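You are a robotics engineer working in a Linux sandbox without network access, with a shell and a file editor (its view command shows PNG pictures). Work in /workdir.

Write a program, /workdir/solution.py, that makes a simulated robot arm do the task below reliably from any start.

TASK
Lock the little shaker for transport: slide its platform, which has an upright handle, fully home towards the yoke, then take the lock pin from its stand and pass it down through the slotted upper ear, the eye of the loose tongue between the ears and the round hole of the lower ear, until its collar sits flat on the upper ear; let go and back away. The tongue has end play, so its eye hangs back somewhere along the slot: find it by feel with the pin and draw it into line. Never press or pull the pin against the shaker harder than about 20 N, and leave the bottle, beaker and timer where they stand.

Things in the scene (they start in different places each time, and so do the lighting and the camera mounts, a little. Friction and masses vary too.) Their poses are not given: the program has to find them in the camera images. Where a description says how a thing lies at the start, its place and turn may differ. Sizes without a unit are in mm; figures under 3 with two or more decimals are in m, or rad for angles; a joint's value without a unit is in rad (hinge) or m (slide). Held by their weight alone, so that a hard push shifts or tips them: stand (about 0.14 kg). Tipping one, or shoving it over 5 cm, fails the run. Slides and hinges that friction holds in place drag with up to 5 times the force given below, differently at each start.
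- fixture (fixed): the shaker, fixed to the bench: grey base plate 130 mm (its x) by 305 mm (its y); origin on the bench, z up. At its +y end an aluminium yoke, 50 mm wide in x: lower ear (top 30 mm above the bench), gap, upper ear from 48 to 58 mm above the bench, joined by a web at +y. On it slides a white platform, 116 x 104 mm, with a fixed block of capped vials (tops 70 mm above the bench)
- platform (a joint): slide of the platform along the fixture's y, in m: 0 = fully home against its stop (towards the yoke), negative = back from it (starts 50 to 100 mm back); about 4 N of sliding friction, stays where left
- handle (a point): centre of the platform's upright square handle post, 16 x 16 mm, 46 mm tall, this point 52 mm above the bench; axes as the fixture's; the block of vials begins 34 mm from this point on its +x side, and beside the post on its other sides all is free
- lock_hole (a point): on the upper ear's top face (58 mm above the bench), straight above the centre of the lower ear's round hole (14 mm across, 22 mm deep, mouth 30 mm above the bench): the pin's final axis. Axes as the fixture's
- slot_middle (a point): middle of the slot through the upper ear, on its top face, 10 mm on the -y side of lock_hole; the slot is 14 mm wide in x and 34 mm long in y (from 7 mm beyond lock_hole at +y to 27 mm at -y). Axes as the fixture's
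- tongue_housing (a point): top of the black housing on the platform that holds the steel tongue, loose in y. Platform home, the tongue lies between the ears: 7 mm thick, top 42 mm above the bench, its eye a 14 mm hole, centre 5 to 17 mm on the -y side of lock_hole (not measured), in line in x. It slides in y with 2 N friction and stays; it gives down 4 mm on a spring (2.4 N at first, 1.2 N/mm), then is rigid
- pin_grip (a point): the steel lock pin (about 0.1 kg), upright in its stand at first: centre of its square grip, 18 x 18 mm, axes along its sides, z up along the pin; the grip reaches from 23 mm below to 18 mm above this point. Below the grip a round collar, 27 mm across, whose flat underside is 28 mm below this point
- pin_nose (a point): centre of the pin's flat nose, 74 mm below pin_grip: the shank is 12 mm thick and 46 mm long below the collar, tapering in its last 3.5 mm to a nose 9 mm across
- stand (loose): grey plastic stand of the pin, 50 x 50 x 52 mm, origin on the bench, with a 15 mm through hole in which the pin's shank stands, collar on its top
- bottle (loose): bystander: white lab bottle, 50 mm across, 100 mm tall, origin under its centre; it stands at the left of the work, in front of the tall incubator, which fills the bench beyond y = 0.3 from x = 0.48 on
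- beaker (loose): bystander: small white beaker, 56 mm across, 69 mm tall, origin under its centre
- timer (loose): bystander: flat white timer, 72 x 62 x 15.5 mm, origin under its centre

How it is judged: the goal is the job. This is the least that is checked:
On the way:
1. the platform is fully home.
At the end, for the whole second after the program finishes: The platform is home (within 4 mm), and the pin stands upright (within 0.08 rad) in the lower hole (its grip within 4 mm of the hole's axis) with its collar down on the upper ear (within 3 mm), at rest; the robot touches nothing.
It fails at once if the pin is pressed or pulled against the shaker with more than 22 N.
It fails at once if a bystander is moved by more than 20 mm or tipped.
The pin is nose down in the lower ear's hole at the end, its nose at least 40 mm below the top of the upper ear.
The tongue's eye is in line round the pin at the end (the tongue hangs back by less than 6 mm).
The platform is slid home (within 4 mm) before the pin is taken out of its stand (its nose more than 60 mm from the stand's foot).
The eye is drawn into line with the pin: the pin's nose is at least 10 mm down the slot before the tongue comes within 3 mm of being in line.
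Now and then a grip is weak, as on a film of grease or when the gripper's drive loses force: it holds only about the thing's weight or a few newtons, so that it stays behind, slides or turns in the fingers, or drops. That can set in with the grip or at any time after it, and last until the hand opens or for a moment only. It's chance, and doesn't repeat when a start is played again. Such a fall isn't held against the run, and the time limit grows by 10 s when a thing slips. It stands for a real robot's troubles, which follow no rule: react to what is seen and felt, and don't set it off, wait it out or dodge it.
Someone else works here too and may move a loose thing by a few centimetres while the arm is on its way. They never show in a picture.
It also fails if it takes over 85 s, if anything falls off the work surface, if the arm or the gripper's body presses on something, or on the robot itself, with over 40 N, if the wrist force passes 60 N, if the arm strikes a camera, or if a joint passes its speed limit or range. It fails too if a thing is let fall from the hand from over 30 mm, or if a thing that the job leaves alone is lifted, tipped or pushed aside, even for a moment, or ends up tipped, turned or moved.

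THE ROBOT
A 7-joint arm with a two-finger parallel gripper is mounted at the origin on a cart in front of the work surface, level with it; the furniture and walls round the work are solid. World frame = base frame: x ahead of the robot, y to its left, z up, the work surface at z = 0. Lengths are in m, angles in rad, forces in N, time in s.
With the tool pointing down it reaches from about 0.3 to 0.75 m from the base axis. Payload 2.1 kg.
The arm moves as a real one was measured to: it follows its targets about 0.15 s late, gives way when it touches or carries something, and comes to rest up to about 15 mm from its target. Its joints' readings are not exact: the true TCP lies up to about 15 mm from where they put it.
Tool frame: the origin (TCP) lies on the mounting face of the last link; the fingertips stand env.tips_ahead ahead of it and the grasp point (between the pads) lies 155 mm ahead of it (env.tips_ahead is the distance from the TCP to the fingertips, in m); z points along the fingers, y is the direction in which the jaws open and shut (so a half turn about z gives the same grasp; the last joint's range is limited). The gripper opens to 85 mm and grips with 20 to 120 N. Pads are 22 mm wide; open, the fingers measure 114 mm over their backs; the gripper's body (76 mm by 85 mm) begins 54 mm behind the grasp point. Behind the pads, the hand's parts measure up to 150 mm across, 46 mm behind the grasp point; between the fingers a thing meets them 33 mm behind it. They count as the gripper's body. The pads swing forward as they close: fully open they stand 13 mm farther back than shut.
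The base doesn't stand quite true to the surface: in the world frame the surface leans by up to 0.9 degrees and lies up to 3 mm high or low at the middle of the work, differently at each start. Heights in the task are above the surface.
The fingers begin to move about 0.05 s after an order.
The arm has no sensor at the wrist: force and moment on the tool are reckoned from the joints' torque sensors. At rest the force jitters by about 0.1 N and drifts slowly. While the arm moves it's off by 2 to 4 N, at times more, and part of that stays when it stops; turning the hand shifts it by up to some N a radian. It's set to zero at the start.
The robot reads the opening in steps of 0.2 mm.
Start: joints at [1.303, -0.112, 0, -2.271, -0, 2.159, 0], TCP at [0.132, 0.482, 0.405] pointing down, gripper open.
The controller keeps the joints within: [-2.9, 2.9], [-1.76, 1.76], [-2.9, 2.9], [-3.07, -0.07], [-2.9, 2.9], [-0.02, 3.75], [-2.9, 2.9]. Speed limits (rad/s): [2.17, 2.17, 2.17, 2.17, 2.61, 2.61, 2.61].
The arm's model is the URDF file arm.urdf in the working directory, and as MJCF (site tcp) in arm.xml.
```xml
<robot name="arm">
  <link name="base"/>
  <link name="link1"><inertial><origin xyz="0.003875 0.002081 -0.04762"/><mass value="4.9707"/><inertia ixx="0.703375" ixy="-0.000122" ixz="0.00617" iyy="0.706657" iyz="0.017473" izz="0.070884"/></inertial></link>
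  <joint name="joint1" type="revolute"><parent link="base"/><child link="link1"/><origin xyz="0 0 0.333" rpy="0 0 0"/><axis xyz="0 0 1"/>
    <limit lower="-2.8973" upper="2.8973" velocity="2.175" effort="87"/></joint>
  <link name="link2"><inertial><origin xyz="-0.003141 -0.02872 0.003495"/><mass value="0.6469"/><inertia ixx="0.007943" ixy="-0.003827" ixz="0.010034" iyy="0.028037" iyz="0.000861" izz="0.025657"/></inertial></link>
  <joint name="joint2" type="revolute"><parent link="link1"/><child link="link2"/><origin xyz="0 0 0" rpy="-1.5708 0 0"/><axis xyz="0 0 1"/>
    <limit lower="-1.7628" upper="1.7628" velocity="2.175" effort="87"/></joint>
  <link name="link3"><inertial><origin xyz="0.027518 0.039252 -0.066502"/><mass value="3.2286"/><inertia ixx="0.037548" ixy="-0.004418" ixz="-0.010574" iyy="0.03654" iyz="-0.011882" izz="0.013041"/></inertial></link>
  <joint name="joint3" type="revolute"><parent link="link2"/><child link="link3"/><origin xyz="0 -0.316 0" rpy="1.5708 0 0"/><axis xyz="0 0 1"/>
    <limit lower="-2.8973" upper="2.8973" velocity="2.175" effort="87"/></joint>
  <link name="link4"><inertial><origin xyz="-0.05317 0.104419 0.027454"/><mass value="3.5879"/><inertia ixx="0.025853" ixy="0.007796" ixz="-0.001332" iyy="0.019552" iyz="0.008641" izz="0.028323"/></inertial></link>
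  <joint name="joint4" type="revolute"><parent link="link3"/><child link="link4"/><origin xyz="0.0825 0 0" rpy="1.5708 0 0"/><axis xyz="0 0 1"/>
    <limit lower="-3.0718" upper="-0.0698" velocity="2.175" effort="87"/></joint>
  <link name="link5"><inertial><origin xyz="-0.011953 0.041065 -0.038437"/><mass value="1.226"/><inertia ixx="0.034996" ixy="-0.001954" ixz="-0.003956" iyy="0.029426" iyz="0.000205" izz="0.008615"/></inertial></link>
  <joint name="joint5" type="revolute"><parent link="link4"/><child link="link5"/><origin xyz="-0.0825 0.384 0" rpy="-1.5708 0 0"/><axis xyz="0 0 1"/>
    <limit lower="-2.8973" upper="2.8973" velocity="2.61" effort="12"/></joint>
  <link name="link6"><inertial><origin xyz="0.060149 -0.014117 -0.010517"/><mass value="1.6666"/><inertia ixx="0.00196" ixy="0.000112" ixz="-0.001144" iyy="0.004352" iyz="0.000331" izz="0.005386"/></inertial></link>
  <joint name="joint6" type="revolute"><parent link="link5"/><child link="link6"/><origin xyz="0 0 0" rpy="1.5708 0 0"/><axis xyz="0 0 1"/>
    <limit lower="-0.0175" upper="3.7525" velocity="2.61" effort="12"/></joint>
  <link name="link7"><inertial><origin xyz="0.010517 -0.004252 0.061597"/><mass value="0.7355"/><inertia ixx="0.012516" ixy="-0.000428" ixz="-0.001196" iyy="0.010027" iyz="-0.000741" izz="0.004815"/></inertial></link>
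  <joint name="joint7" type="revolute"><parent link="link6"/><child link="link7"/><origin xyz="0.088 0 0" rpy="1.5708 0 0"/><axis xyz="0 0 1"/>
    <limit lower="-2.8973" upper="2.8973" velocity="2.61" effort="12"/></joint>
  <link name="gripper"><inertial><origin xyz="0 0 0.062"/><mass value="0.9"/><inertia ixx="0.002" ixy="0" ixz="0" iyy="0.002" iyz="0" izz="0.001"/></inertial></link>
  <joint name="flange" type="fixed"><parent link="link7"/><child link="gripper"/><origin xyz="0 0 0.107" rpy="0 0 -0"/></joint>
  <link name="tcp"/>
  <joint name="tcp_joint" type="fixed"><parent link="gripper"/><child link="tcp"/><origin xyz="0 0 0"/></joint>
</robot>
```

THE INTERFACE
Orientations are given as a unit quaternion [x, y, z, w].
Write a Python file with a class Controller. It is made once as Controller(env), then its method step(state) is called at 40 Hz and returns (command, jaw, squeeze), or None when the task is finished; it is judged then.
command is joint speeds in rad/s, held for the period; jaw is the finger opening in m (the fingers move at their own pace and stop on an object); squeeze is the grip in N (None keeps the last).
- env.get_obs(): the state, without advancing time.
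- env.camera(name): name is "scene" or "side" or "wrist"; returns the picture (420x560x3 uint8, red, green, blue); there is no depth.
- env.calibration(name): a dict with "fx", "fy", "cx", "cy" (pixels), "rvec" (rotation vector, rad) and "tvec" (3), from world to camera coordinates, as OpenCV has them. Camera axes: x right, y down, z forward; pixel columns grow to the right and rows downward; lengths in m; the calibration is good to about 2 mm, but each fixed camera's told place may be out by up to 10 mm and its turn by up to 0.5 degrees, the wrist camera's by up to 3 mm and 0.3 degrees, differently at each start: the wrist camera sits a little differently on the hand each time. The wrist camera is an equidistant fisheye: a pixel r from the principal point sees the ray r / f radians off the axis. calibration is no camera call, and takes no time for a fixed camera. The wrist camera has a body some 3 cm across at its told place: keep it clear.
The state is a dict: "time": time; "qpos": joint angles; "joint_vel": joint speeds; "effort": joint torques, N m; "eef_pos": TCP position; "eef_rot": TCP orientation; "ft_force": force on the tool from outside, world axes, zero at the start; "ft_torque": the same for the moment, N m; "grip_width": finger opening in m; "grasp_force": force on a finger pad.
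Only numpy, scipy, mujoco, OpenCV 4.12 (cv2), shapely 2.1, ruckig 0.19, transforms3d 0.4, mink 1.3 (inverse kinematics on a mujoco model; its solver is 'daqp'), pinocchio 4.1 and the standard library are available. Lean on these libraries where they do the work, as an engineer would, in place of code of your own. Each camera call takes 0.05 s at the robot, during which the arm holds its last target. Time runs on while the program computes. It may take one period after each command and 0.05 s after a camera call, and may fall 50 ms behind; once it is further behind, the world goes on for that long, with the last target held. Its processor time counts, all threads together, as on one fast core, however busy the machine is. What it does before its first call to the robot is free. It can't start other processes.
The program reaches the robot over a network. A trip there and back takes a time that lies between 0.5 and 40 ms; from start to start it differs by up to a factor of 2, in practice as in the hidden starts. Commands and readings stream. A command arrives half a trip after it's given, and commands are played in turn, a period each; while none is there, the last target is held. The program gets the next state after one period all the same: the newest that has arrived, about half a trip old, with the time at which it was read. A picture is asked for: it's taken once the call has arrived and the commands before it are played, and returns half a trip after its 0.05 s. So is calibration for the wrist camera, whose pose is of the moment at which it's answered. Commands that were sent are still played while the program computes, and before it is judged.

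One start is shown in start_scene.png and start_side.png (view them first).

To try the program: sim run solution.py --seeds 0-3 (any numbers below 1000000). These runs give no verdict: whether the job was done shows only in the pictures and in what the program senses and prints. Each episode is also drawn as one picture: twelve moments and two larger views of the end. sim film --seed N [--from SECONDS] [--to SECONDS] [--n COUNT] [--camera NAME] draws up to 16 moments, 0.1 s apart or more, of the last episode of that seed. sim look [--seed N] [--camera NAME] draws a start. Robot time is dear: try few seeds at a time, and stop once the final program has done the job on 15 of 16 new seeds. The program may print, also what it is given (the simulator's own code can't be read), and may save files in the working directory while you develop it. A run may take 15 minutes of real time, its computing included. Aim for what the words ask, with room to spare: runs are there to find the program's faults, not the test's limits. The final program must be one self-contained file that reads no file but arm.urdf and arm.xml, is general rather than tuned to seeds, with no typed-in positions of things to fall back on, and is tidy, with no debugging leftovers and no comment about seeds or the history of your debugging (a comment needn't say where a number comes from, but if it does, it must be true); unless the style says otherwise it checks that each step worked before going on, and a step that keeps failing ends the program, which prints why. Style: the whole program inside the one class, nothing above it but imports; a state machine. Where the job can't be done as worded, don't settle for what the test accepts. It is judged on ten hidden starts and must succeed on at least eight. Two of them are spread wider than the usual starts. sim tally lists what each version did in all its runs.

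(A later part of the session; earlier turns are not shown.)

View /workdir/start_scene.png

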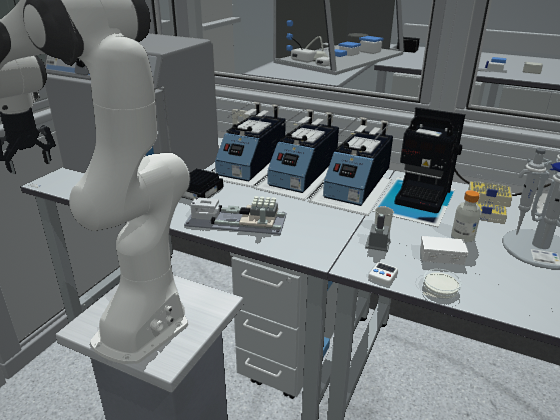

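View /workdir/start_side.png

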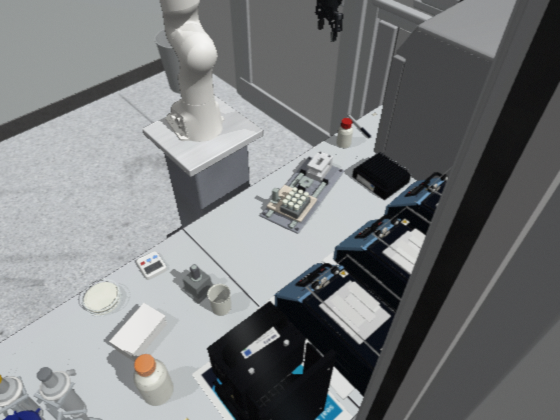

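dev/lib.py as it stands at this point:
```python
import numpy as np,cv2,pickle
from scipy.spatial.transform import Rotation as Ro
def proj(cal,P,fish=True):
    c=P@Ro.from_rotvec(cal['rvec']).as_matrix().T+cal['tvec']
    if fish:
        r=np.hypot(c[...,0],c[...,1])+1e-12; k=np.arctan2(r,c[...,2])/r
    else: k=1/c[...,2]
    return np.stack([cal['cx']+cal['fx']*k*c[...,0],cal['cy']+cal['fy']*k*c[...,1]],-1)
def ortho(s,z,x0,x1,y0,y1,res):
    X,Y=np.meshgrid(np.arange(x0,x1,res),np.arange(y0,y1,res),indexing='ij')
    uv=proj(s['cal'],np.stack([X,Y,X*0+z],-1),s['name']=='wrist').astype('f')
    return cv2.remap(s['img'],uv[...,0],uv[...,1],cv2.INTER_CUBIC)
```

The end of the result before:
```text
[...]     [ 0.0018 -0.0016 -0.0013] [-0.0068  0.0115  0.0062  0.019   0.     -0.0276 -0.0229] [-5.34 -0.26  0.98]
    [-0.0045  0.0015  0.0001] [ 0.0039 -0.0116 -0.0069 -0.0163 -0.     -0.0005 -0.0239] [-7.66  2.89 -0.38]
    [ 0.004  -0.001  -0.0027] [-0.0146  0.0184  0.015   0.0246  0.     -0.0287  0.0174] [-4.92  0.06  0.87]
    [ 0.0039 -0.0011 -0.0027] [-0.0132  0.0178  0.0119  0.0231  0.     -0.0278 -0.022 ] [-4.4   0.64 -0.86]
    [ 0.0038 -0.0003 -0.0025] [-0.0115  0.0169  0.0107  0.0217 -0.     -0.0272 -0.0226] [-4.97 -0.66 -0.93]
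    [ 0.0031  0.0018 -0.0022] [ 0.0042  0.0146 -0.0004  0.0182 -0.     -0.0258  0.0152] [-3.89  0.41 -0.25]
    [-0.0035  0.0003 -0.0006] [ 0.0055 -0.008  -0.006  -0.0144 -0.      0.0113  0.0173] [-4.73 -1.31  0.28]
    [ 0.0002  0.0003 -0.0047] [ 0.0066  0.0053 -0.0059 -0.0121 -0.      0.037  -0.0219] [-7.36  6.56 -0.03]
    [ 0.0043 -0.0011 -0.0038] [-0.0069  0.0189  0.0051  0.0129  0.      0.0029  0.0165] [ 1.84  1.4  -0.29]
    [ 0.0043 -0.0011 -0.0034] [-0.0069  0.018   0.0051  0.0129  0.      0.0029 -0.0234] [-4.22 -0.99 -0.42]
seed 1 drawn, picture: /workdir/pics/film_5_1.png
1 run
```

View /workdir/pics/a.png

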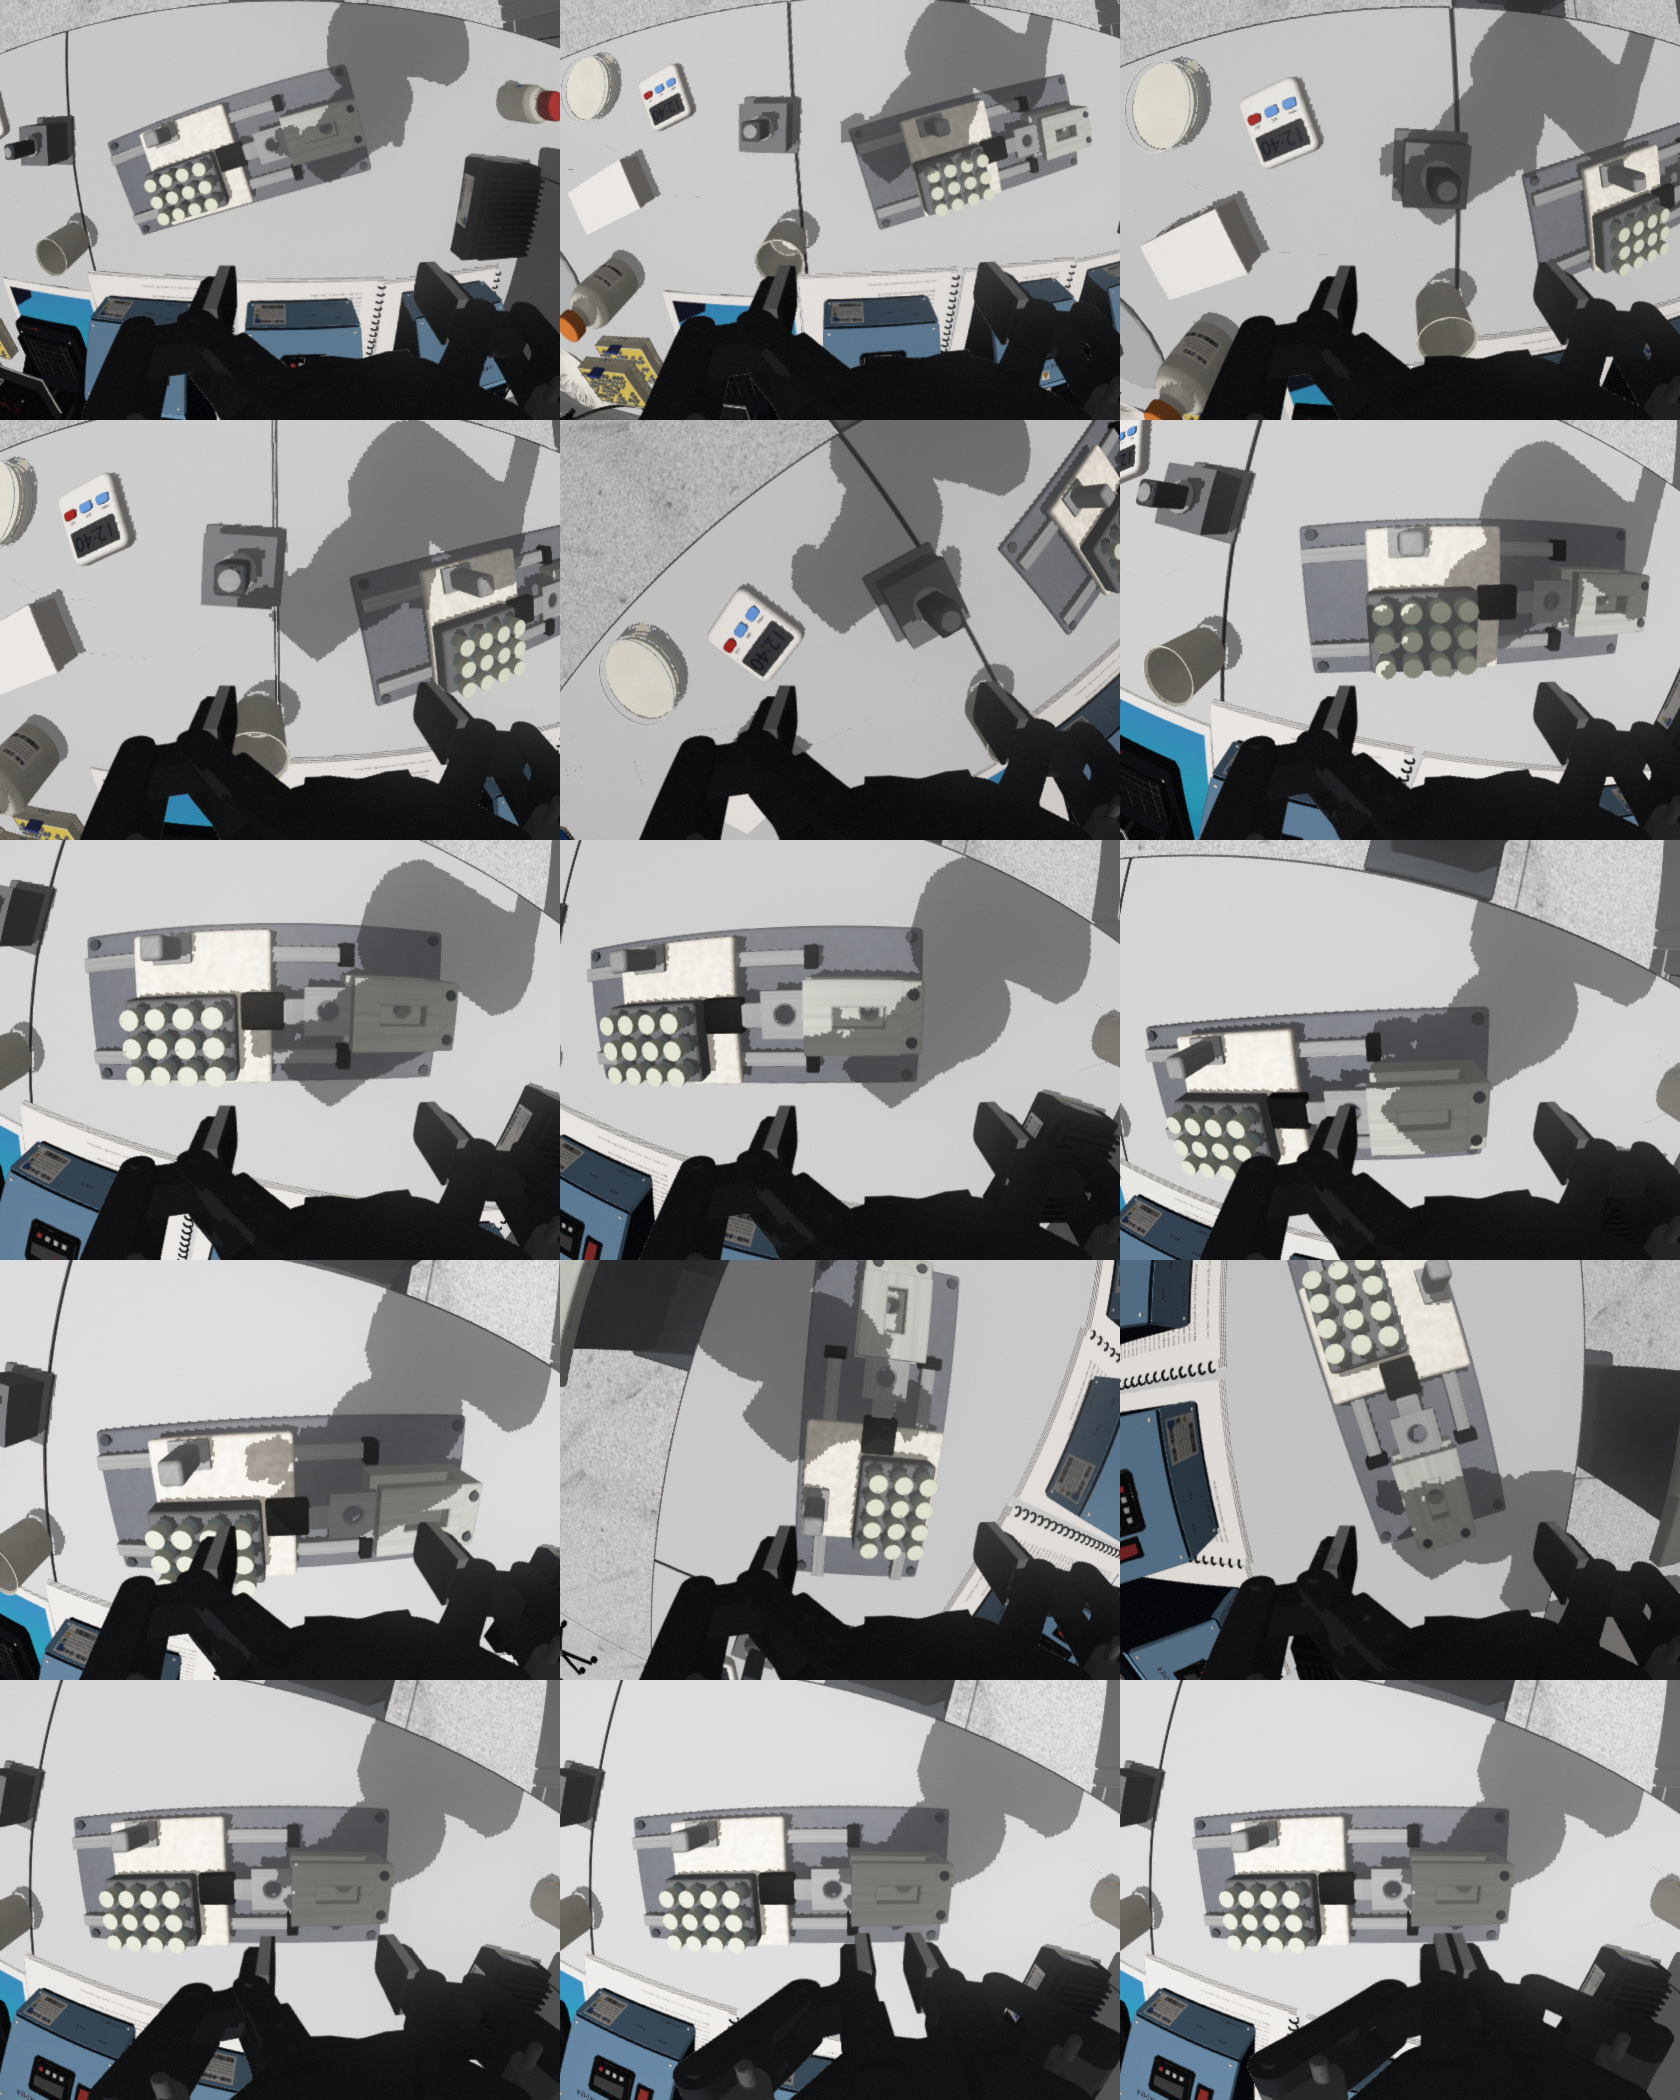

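```bash
cd /workdir; python - <<'E'
import sys,glob; sys.path.insert(0,'dev')
from lib import *
D=pickle.load(open(glob.glob('data/e2_*')[0],'rb')); W=[s for s in D['shots'] if s['name']=='wrist']
def z(i,x0,x1,y0,y1,k): return cv2.resize((255*(W[i]['img'][y0:y1,x0:x1,::-1]/255.)**.8).astype('u1'),None,fx=k,fy=k,interpolation=cv2.INTER_CUBIC)
cv2.imwrite('pics/a.png',np.vstack([z(6,70,470,70,260,4),z(12,40,440,110,290,4),z(9,90,490,140,320,4)]))
cv2.imwrite('pics/b.png',np.vstack([np.hstack([z(2,250,370,110,230,5),z(3,185,305,85,205,5),z(4,295,415,115,235,5)]),np.hstack([z(5,10,130,20,140,5),z(12,200,320,220,340,5),z(13,260,380,220,340,5)])]))
L=D['log']; t=np.array([l[0]['time'] for l in L]); 
np.set_printoptions(precision=1,suppress=True,linewidth=200)
sys.path.insert(0,'dev'); import mujoco
m=mujoco.MjModel.from_xml_path('arm.xml'); d=mujoco.MjData(m)
for st,q in L[-490::8]:
    d.qpos[:]=q; mujoco.mj_kinematics(m,d)
    print('%.2f'%st['time'],d.site_xpos[0]*1e3,st['eef_pos']*1e3,st['ft_force'],(st['qpos']-q)*1e3)
E
```

View /workdir/pics/a.png

View /workdir/pics/b.png

```text
29.99 [500. -20. 330.] [504.3 -21.1 326.6] [-4.1 -0.9 -0.4] [ -6.9  17.9   5.1  12.9   0.    2.9 -23.3]
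30.19 [500. -20. 330.] [504.3 -21.1 326.6] [-4.2 -1.  -0.4] [ -6.9  17.9   5.1  12.9   0.    2.9 -23.3]
30.48 [502.1 -20.  330. ] [504.3 -21.1 326.7] [-4.  -0.8 -0.4] [ -7.   12.2   5.    5.8  -0.    4.3 -23.5]
30.68 [504.5 -20.  330. ] [504.3 -21.1 326.6] [-4.  -0.9 -0.5] [ -7.1   5.7   4.9  -2.3  -0.    6.  -23.6]
30.88 [506.9 -20.  330. ] [504.3 -21.  326.6] [-4.  -0.8 -0.5] [ -7.1  -0.7   4.9 -10.5   0.    7.7 -23.7]
31.07 [509.3 -20.  330. ] [505.  -21.1 327.6] [-4.3 -0.7 -0.8] [ -7.2  -7.2   4.8 -16.5   0.    9.4 -23.8]
31.27 [511.7 -20.  330. ] [506.1 -21.1 329. ] [-4.9 -1.  -0.4] [ -7.3 -13.7   4.7 -21.3   0.   11.1 -23.9]
31.48 [509.9 -20.  330. ] [507.  -21.2 330.1] [-4.9 -0.9 -0.2] [ -7.3  -8.7   4.8 -12.4   0.    9.8 -23.7]
31.68 [507.5 -20.  330. ] [507.  -21.2 330.1] [-5.1 -0.9 -0.4] [ -7.2  -2.2   4.8  -4.2  -0.    8.1 -23.5]
31.88 [505.1 -20.  330. ] [507.  -21.2 330. ] [-5.3 -0.9 -0.4] [ -7.1   4.3   4.9   4.    0.    6.3 -23.3]
32.08 [502.7 -20.  330. ] [506.5 -21.1 329.4] [-5.  -0.8 -0.1] [ -7.   10.8   5.   10.5  -0.    4.7 -23.1]
32.27 [500.3 -20.  330. ] [505.3 -21.1 327.9] [-4.7 -1.1  0.3] [ -6.9  17.3   5.1  15.1   0.    3.1 -22.9]
32.48 [497.9 -20.  330. ] [504.3 -21.1 326.6] [-4.7 -0.4  0.8] [ -6.8  23.7   5.2  20.1   0.    1.4 -22.7]
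32.67 [495.5 -20.  330. ] [502.6 -21.  326.2] [-4.8 -0.5  0.6] [ -6.7  26.5   5.3  22.6   0.   -0.1 -22.5]
32.88 [493.1 -20.  330. ] [500.  -20.9 326.5] [-4.8 -0.5  0.6] [ -6.6  25.8   5.4  22.6   0.   -1.6 -22.3]
33.08 [490.7 -20.  330. ] [497.5 -20.8 326.6] [-5.1 -0.5  0.5] [ -6.5  25.3   5.5  22.5   0.   -3.1 -22.2]
33.27 [488.3 -20.  330. ] [495.  -20.7 326.6] [-4.9 -0.4  0.6] [ -6.4  25.4   5.6  22.9   0.1  -4.6 -22. ]
33.48 [490.1 -20.  330. ] [492.9 -20.6 326.8] [-5.  -0.7 -0.1] [ -6.5  14.5   5.5  10.1   0.   -3.5 -22.1]
33.67 [492.5 -20.  330. ] [492.8 -20.6 327.1] [-5.1 -0.5  0. ] [ -6.6   7.1   5.4   1.8   0.   -2.  -22.3]
33.88 [494.9 -20.  330. ] [492.8 -20.6 327.1] [-5.1 -0.5  0.1] [ -6.7   0.6   5.3  -6.2   0.   -0.5 -22.5]
34.08 [497.3 -20.  330. ] [493.1 -20.6 327.5] [-5.1 -0.7 -0.1] [ -6.8  -5.9   5.2 -13.3  -0.    1.  -22.7]
34.27 [499.7 -20.  330. ] [494.3 -20.6 328.9] [-5.3 -0.5  0.3] [ -6.9 -12.4   5.1 -17.9  -0.    2.7 -22.9]
34.48 [500.  -17.9 330. ] [495.2 -20.7 330.1] [-5.6 -0.7  0.4] [ -9.  -13.    3.  -15.7   0.    2.8 -27. ]
34.67 [500.  -15.5 330. ] [495.3 -19.9 330.2] [-5.7 -1.   0.5] [ -9.9 -12.7   0.6 -15.2  -0.    2.7 -29.6]
34.88 [500.  -13.1 330. ] [495.4 -17.3 330.1] [-4.7 -1.   0.1] [ -7.2 -12.4  -1.6 -15.   -0.    2.7 -29.2]
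35.08 [500.  -10.7 330. ] [495.5 -15.  330.1] [-4.9 -1.   0.4] [ -6.6 -12.2  -2.2 -14.7  -0.    2.7 -29.3]
35.27 [500.   -8.3 330. ] [495.5 -12.6 330.1] [-5.  -0.7  0.6] [ -6.7 -12.1  -2.2 -14.6  -0.    2.6 -29.3]
35.48 [500.  -10.1 330. ] [495.6 -10.6 330.1] [-5.4 -0.7  0.6] [ -2.7 -12.2   1.6 -14.7  -0.    2.6 -21.6]
35.67 [500.  -12.5 330. ] [495.6 -10.6 330.1] [-5.4 -1.   0.4] [ -0.3 -12.4   3.9 -14.9  -0.    2.7 -16.8]
35.88 [500.  -14.9 330. ] [495.6 -11.6 330.1] [-5.4 -0.3  0.5] [  2.1 -12.5   4.3 -15.2  -0.    2.7 -12.1]
36.08 [500.  -17.3 330. ] [495.5 -14.  330.1] [-5.1 -0.1  0.8] [  3.5 -12.7   2.9 -15.4  -0.    2.8  -7.3]
36.27 [500.  -19.7 330. ] [495.4 -16.2 330.1] [-5.6  0.4  0.6] [  3.8 -12.9   2.9 -15.7   0.    2.8  -2.5]
36.48 [500.  -22.1 330. ] [495.4 -18.4 330.1] [-5.4  0.2  0.2] [  4.  -13.2   3.1 -16.    0.    2.9   2.4]
36.67 [500.  -24.5 330. ] [495.3 -20.6 330.1] [-4.9 -0.2 -0.1] [  4.1 -13.5   3.2 -16.4   0.    3.    7.1]
36.88 [500.  -26.9 330. ] [495.3 -22.8 330.2] [-5.1 -0.1  0.1] [  4.3 -13.6   3.3 -16.5   0.    3.1  11.9]
37.08 [500.  -29.3 330. ] [495.3 -25.  330.2] [-4.7 -0.5  0.8] [  4.5 -13.7   3.5 -16.5  -0.    3.2  16.7]
37.27 [500.  -31.7 330. ] [495.3 -27.3 330.2] [-4.6  0.   0. ] [  4.7 -13.7   3.6 -16.6   0.    3.2  21.5]
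37.48 [500.  -29.9 330. ] [495.4 -29.2 330.1] [-4.3 -0.2 -0.3] [  0.8 -13.   -0.  -15.8   0.    3.2  16.4]
37.67 [500.  -27.5 330. ] [495.4 -29.2 330.1] [-4.2  0.2 -0.5] [ -1.6 -12.6  -2.4 -15.3   0.    3.1  11.5]
37.88 [500.  -25.1 330. ] [495.4 -28.3 330.1] [-4.5  0.  -0.5] [ -4.  -12.2  -2.9 -14.9   0.    3.    6.8]
38.08 [500.  -22.7 330. ] [495.5 -25.9 330.1] [-4.3 -0.  -0.4] [ -5.4 -11.9  -1.4 -14.5   0.    2.9   2. ]
38.27 [500.  -20.3 330. ] [495.7 -23.7 330.1] [-3.1 -0.3 -0.3] [ -5.7 -11.6  -1.4 -14.1  -0.    2.9  -2.8]
38.48 [500.  -20.  332.1] [495.8 -21.7 330.1] [-3.4 -1.2 -0.6] [ -3.9  -8.    0.3 -15.9   0.    8.3  -3.4]
38.67 [500.  -20.  334.5] [496.5 -21.5 331.2] [-3.5 -0.6 -0.3] [ -3.6  -3.9   0.4 -15.5   0.   14.5  -3.4]
38.88 [500.  -20.  336.9] [497.7 -21.5 332.6] [-3.9 -0.5 -0.2] [ -3.6   0.2   0.4 -14.2   0.   20.7  -3.4]
39.08 [500.  -20.  339.3] [498.7 -21.5 333.9] [-4.1 -0.1 -0.1] [ -3.6   4.3   0.4 -13.2   0.   27.   -3.4]
39.27 [500.  -20.  341.7] [499.7 -21.6 335.3] [-4.5  0.1 -0.2] [ -3.6   8.3   0.4 -12.2   0.   33.2  -3.4]
39.48 [500.  -20.  339.9] [500.4 -21.6 336.7] [-4.9  0.2 -0.2] [-3.6  4.3  0.4 -8.3  0.  28.6 -3.4]
39.67 [500.  -20.  337.5] [500.4 -21.6 336.7] [-4.9  0.3 -0.2] [-3.6  0.3  0.4 -6.1  0.  22.3 -3.4]
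39.88 [500.  -20.  335.1] [500.4 -21.6 336.7] [-5.1  0.3 -0.2] [-3.6 -3.8  0.4 -4.   0.  16.1 -3.4]
40.08 [500.  -20.  332.7] [500.1 -21.6 335.4] [-4.8 -0.1  0.2] [-3.6 -6.1  0.4 -2.8  0.   9.8 -3.4]
40.27 [500.  -20.  330.3] [499.9 -21.6 332.9] [-4.9  0.1  0.2] [-3.6 -5.6  0.4 -1.2  0.   3.6 -3.4]
40.48 [500.  -20.  327.9] [499.9 -21.6 330.6] [-5.1  0.5  0.6] [-3.6 -5.3  0.4  0.8 -0.  -2.6 -3.4]
40.67 [500.  -20.  325.5] [499.8 -21.6 328.5] [-4.4  0.4  1. ] [-3.6 -5.5  0.4  2.4  0.  -8.8 -3.4]
40.88 [500.  -20.  323.1] [499.6 -21.6 326.2] [-4.1  0.8  0.7] [ -3.6  -5.6   0.4   4.    0.  -15.1  -3.4]
41.08 [500.  -20.  320.7] [499.5 -21.6 324. ] [-3.9  0.5  0.7] [ -3.6  -5.7   0.4   5.7   0.  -21.3  -3.4]
41.27 [500.  -20.  318.3] [499.4 -21.6 321.8] [-3.6  0.5  1.1] [ -3.6  -5.7   0.4   7.4  -0.  -27.5  -3.4]
41.48 [500.  -20.  320.1] [499.4 -21.6 319.8] [-4.8  0.3  1.4] [ -3.6   1.5   0.4   5.8  -0.  -22.2  -3.4]
41.67 [500.  -20.  322.5] [499.4 -21.6 319.8] [-4.7  0.6  1.5] [ -3.6   6.    0.4   4.    0.  -15.7  -3.4]
41.88 [500.  -20.  324.9] [499.4 -21.6 319.8] [-4.6  0.5  1.4] [-3.6 10.2  0.4  2.   0.  -9.5 -3.4]
42.08 [500.  -20.  327.3] [499.6 -21.6 321.2] [-4.8  0.6  1. ] [-3.6 11.9  0.4  0.5 -0.  -3.3 -3.4]
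42.27 [500.  -20.  329.7] [499.7 -21.6 323.9] [-5.1  0.2  0.5] [-3.6 11.   0.4 -1.4  0.   2.9 -3.4]
```

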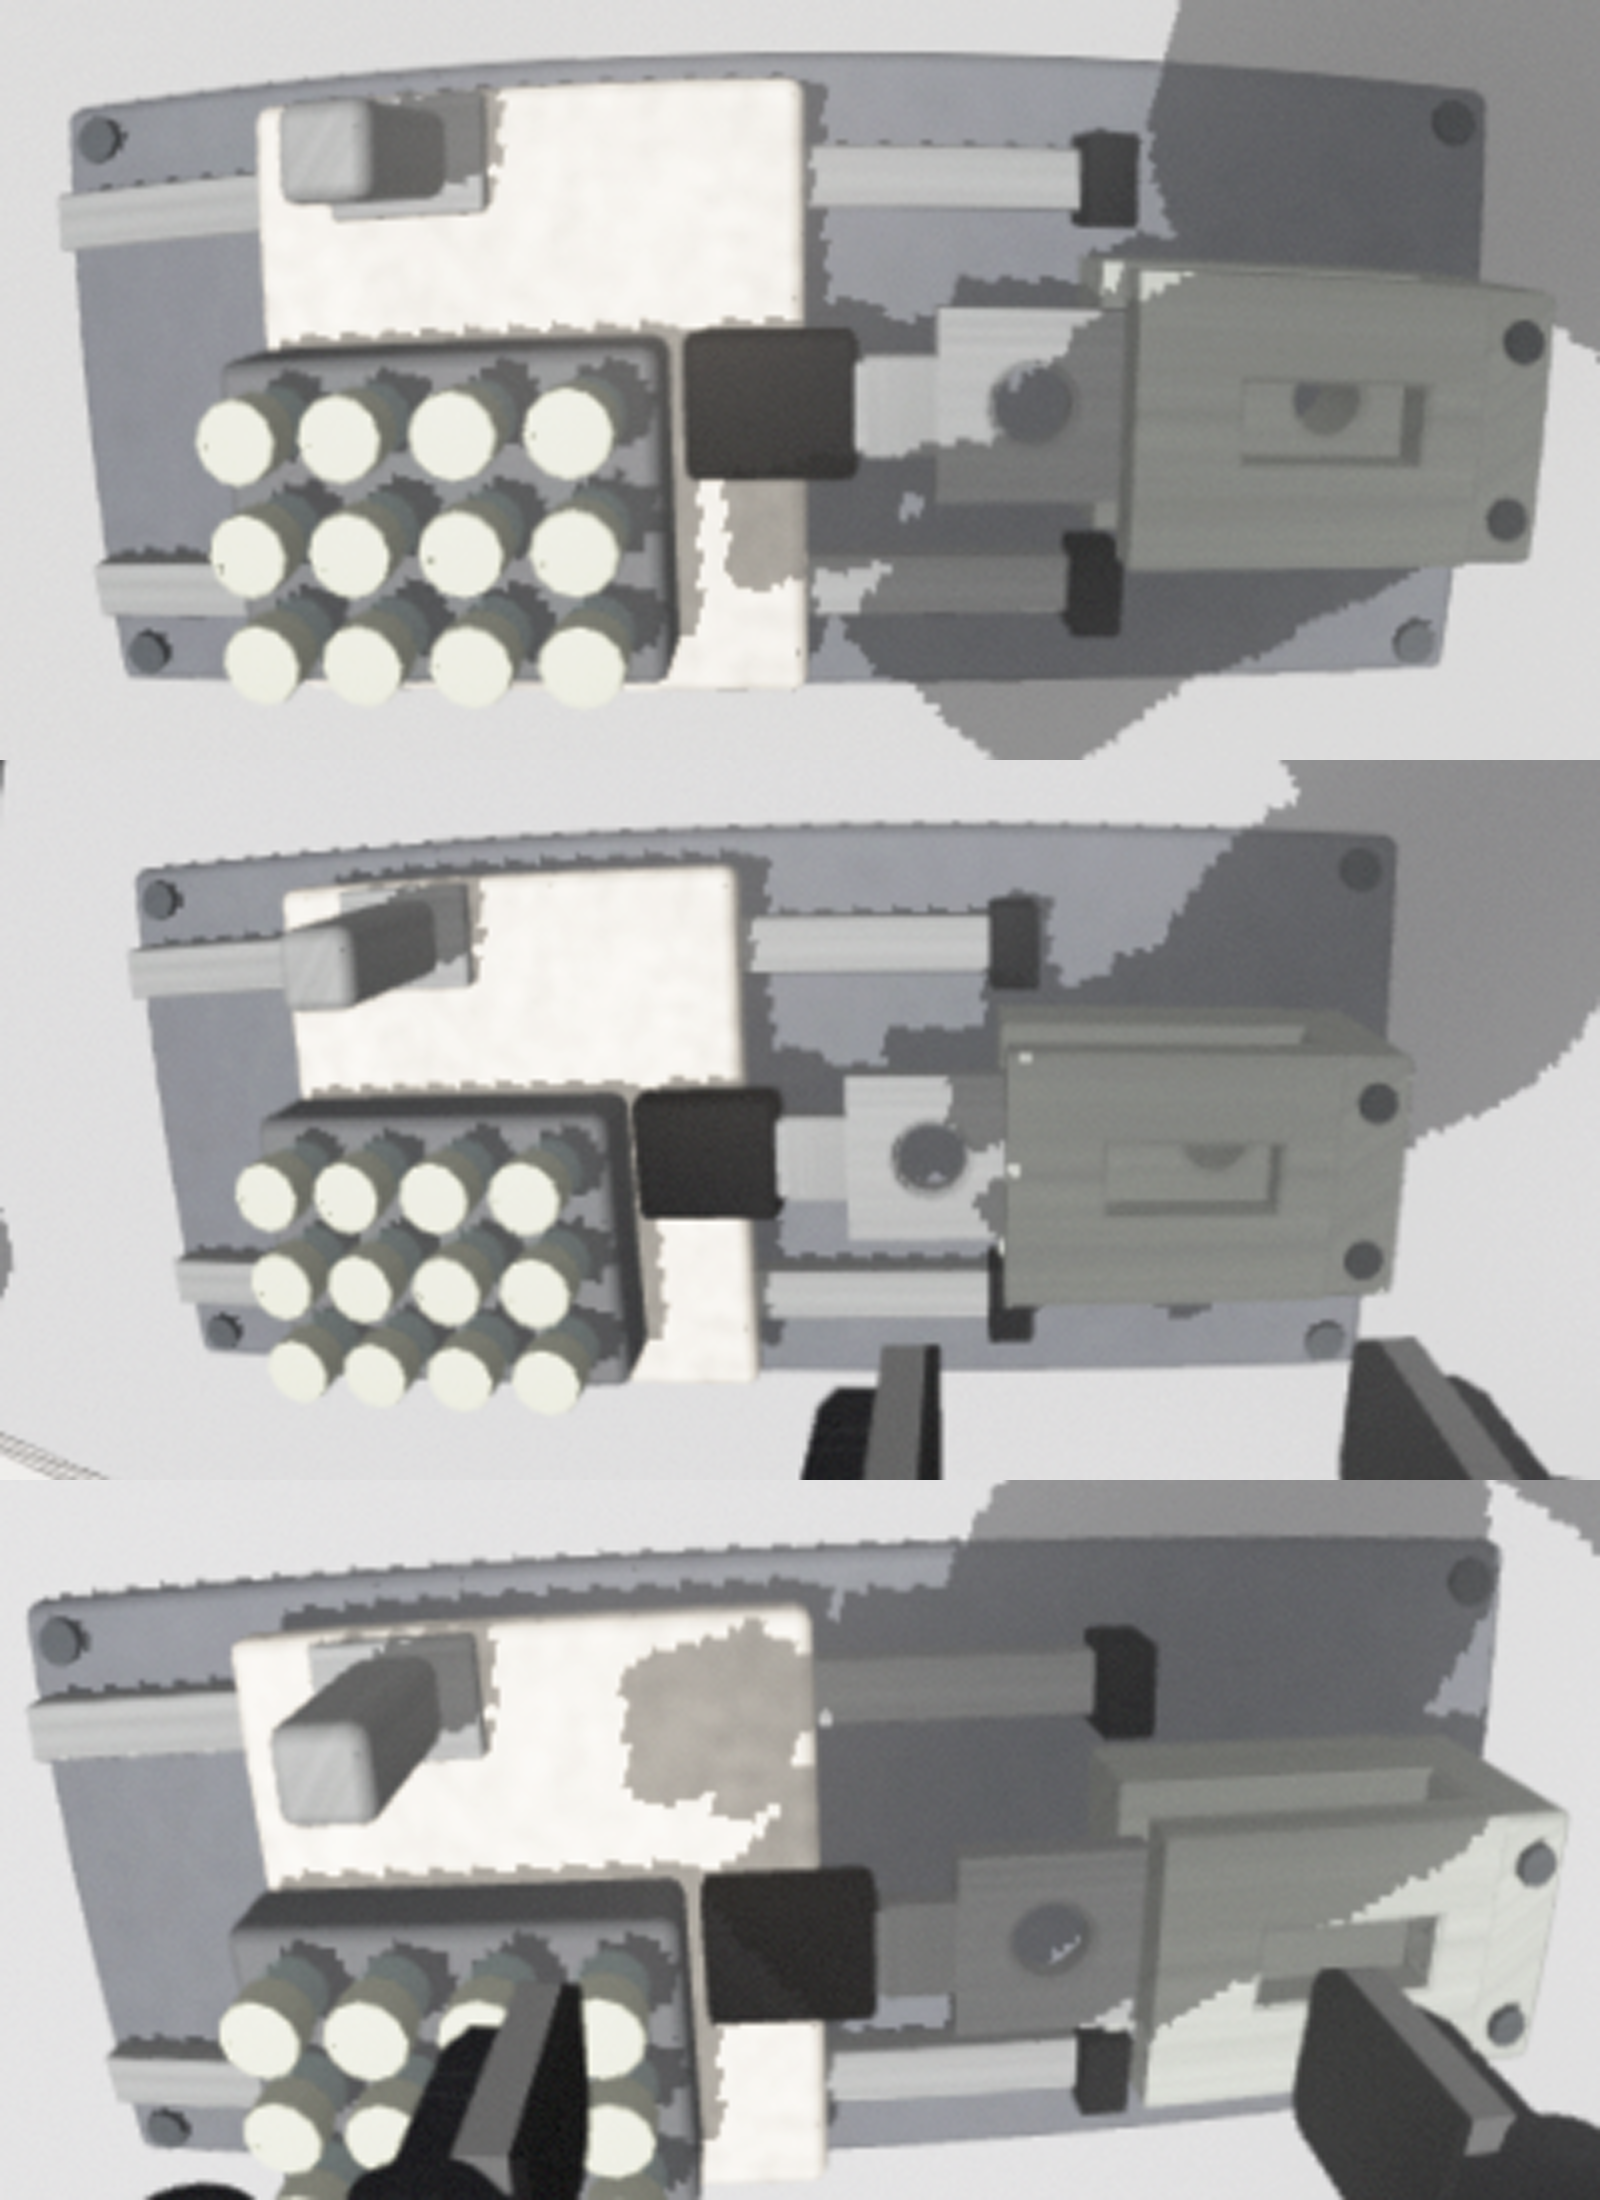

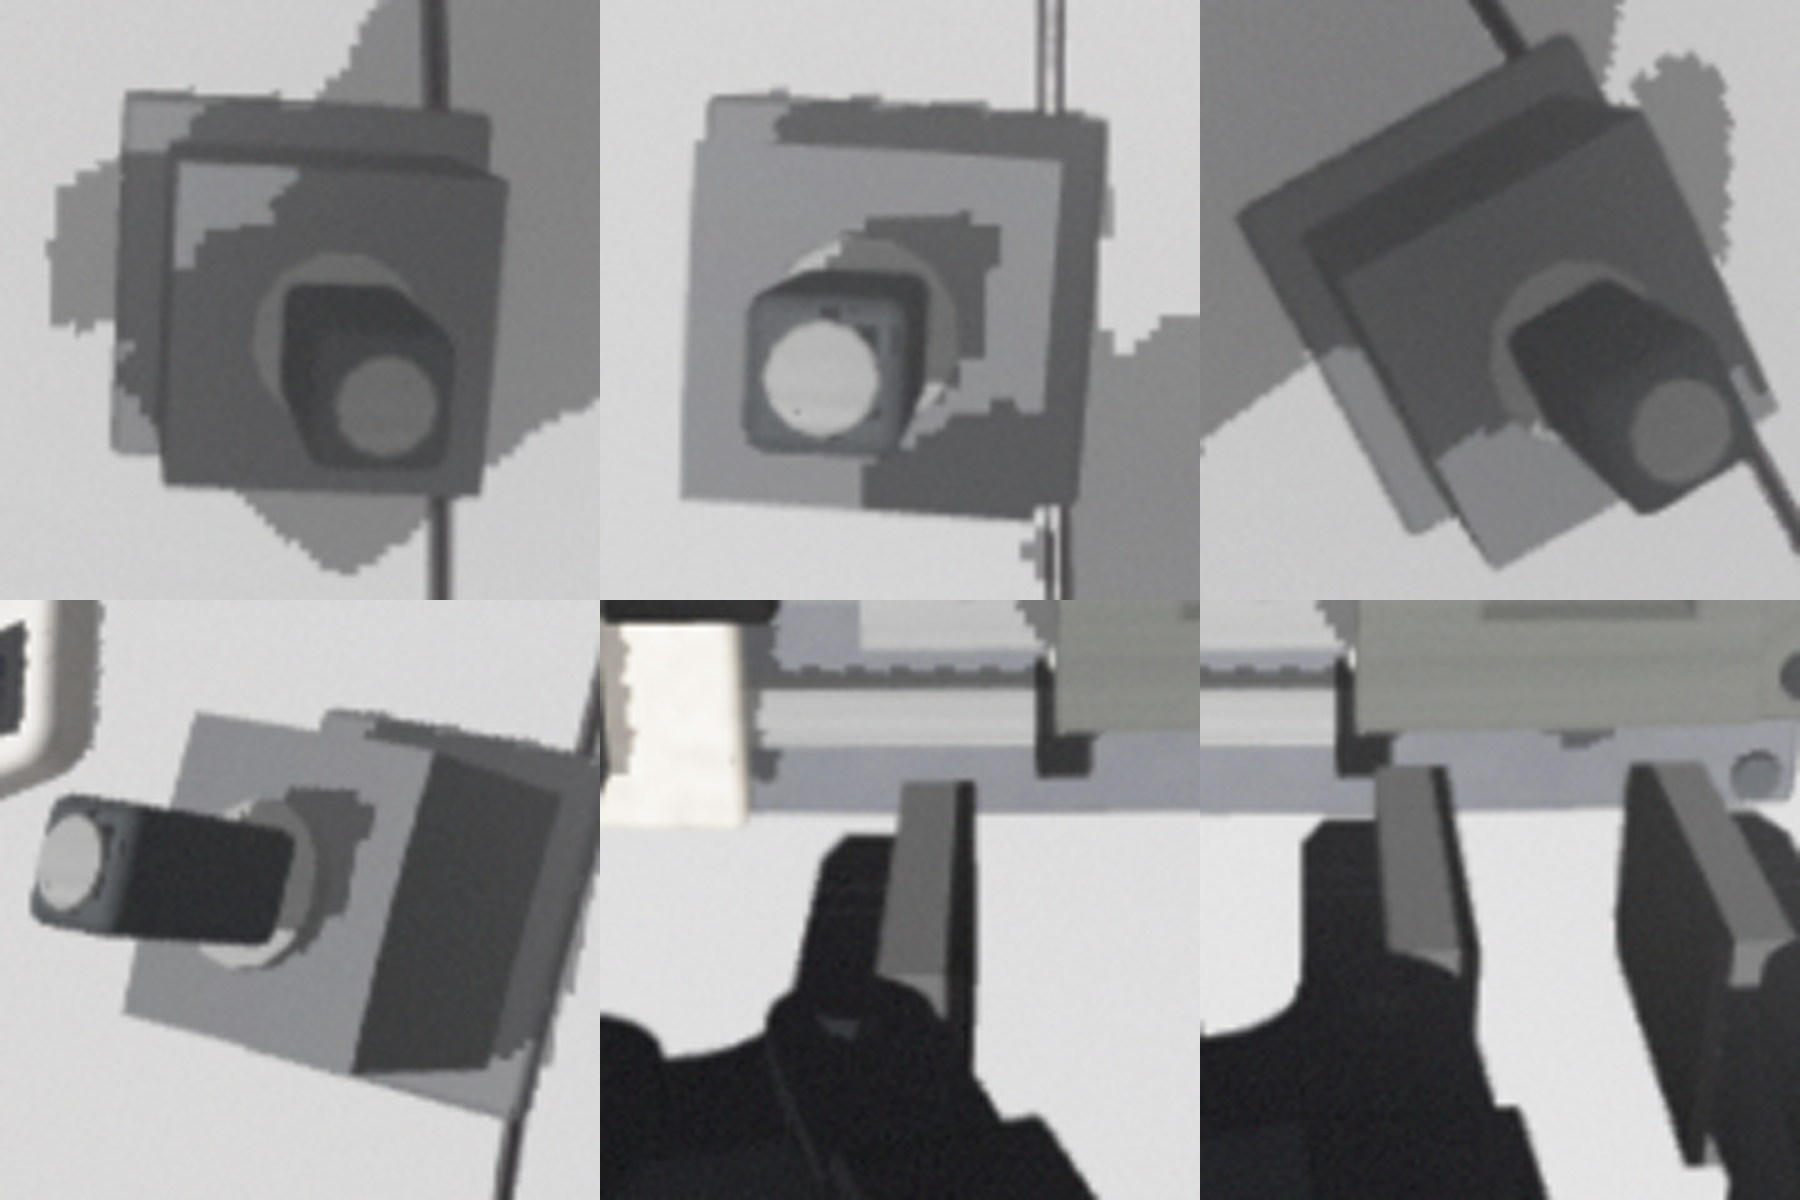

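```bash
cd /workdir; cat > dev/sysid.py <<'E'
import pickle,glob,numpy as np,mujoco
from scipy.optimize import least_squares
from scipy.signal import savgol_filter as sg
np.set_printoptions(precision=3,suppress=True,linewidth=200)
m=mujoco.MjModel.from_xml_path('arm.xml'); d=mujoco.MjData(m)
L=pickle.load(open(glob.glob('data/e2_*')[0],'rb'))['log']
t=np.array([l[0]['time'] for l in L]); q=np.array([l[0]['qpos'] for l in L]); v=np.array([l[0]['joint_vel'] for l in L]); qd=np.array([l[1] for l in L])
print(np.diff(t)[:30])
a=sg(v,7,2,deriv=1,delta=.025,axis=0); vs=sg(v,5,2,axis=0)
Js=[];Mq=[]
for i in range(len(t)):
    d.qpos[:]=q[i]; d.qvel[:]=0; mujoco.mj_forward(m,d); J=np.zeros((6,7)); mujoco.mj_jacSite(m,d,J[:3],J[3:],0); Js.append(J)
    r=np.zeros(7); mujoco.mj_mulM(m,d,r,a[i]); Mq.append(r)
Js=np.array(Js);Mq=np.array(Mq)
A=np.einsum('nij,nik->njk',Js[:,:3],Js[:,:3]);B=np.einsum('nij,nik->njk',Js[:,3:],Js[:,3:])
mv=np.abs(vs)>.008
def res(x):
    kq,kx,kr,dq,dx,dr,fp,fn,dl=x[:7],x[7],x[8],x[9:16],x[16],x[17],x[18:25],x[25:32],x[32]
    n=np.arange(len(t)); e=np.stack([np.interp(n-dl,n,qd[:,j]) for j in range(7)],1)-q
    tau=kq*e+np.einsum('njk,nk->nj',kx*A+kr*B,e)-dq*vs-np.einsum('njk,nk->nj',dx*A+dr*B,vs)-Mq
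    r=tau-np.where(vs>0,fp,-fn)
    return np.r_[r[mv],(x-x0)/x0*.3]
x0=np.r_[40,30,50,25,35,25,10,400,15,4,6,5,5,3,2,1,37,2,[.5]*14,1]
s=least_squares(res,x0,loss='soft_l1',f_scale=.1,x_scale=x0); x=s.x
for n,sl in [('kq',x[:7]),('kx',x[7:9]),('dq',x[9:16]),('dx',x[16:18]),('fp',x[18:25]),('fn',x[25:32]),('dl',x[32])]: print(n,sl)
print(np.median(np.abs(s.fun)),mv.sum(0))
E
python dev/sysid.py
```

```text
[0.158 0.025 0.025 0.025 0.025 0.025 0.025 0.025 0.025 0.025 0.025 0.025 0.025 0.025 0.025 0.025 0.025 0.025 0.025 0.025 0.025 0.025 0.025 0.025 0.025 0.025 0.025 0.025 0.025 0.025]
kq [36.382 25.178 53.967 20.798 35.    22.077  8.453]
kx [692.451  14.472]
dq [4.736 5.781 7.05  4.524 3.    1.703 0.822]
dx [34.33   1.907]
fp [0.826 0.334 0.66  1.3   0.5   0.792 0.511]
fn [0.703 1.805 0.703 0.321 0.5   0.861 0.406]
dl 3.410315014778638
0.034783311800833494 [649 555 324 650   0 355 623]
```

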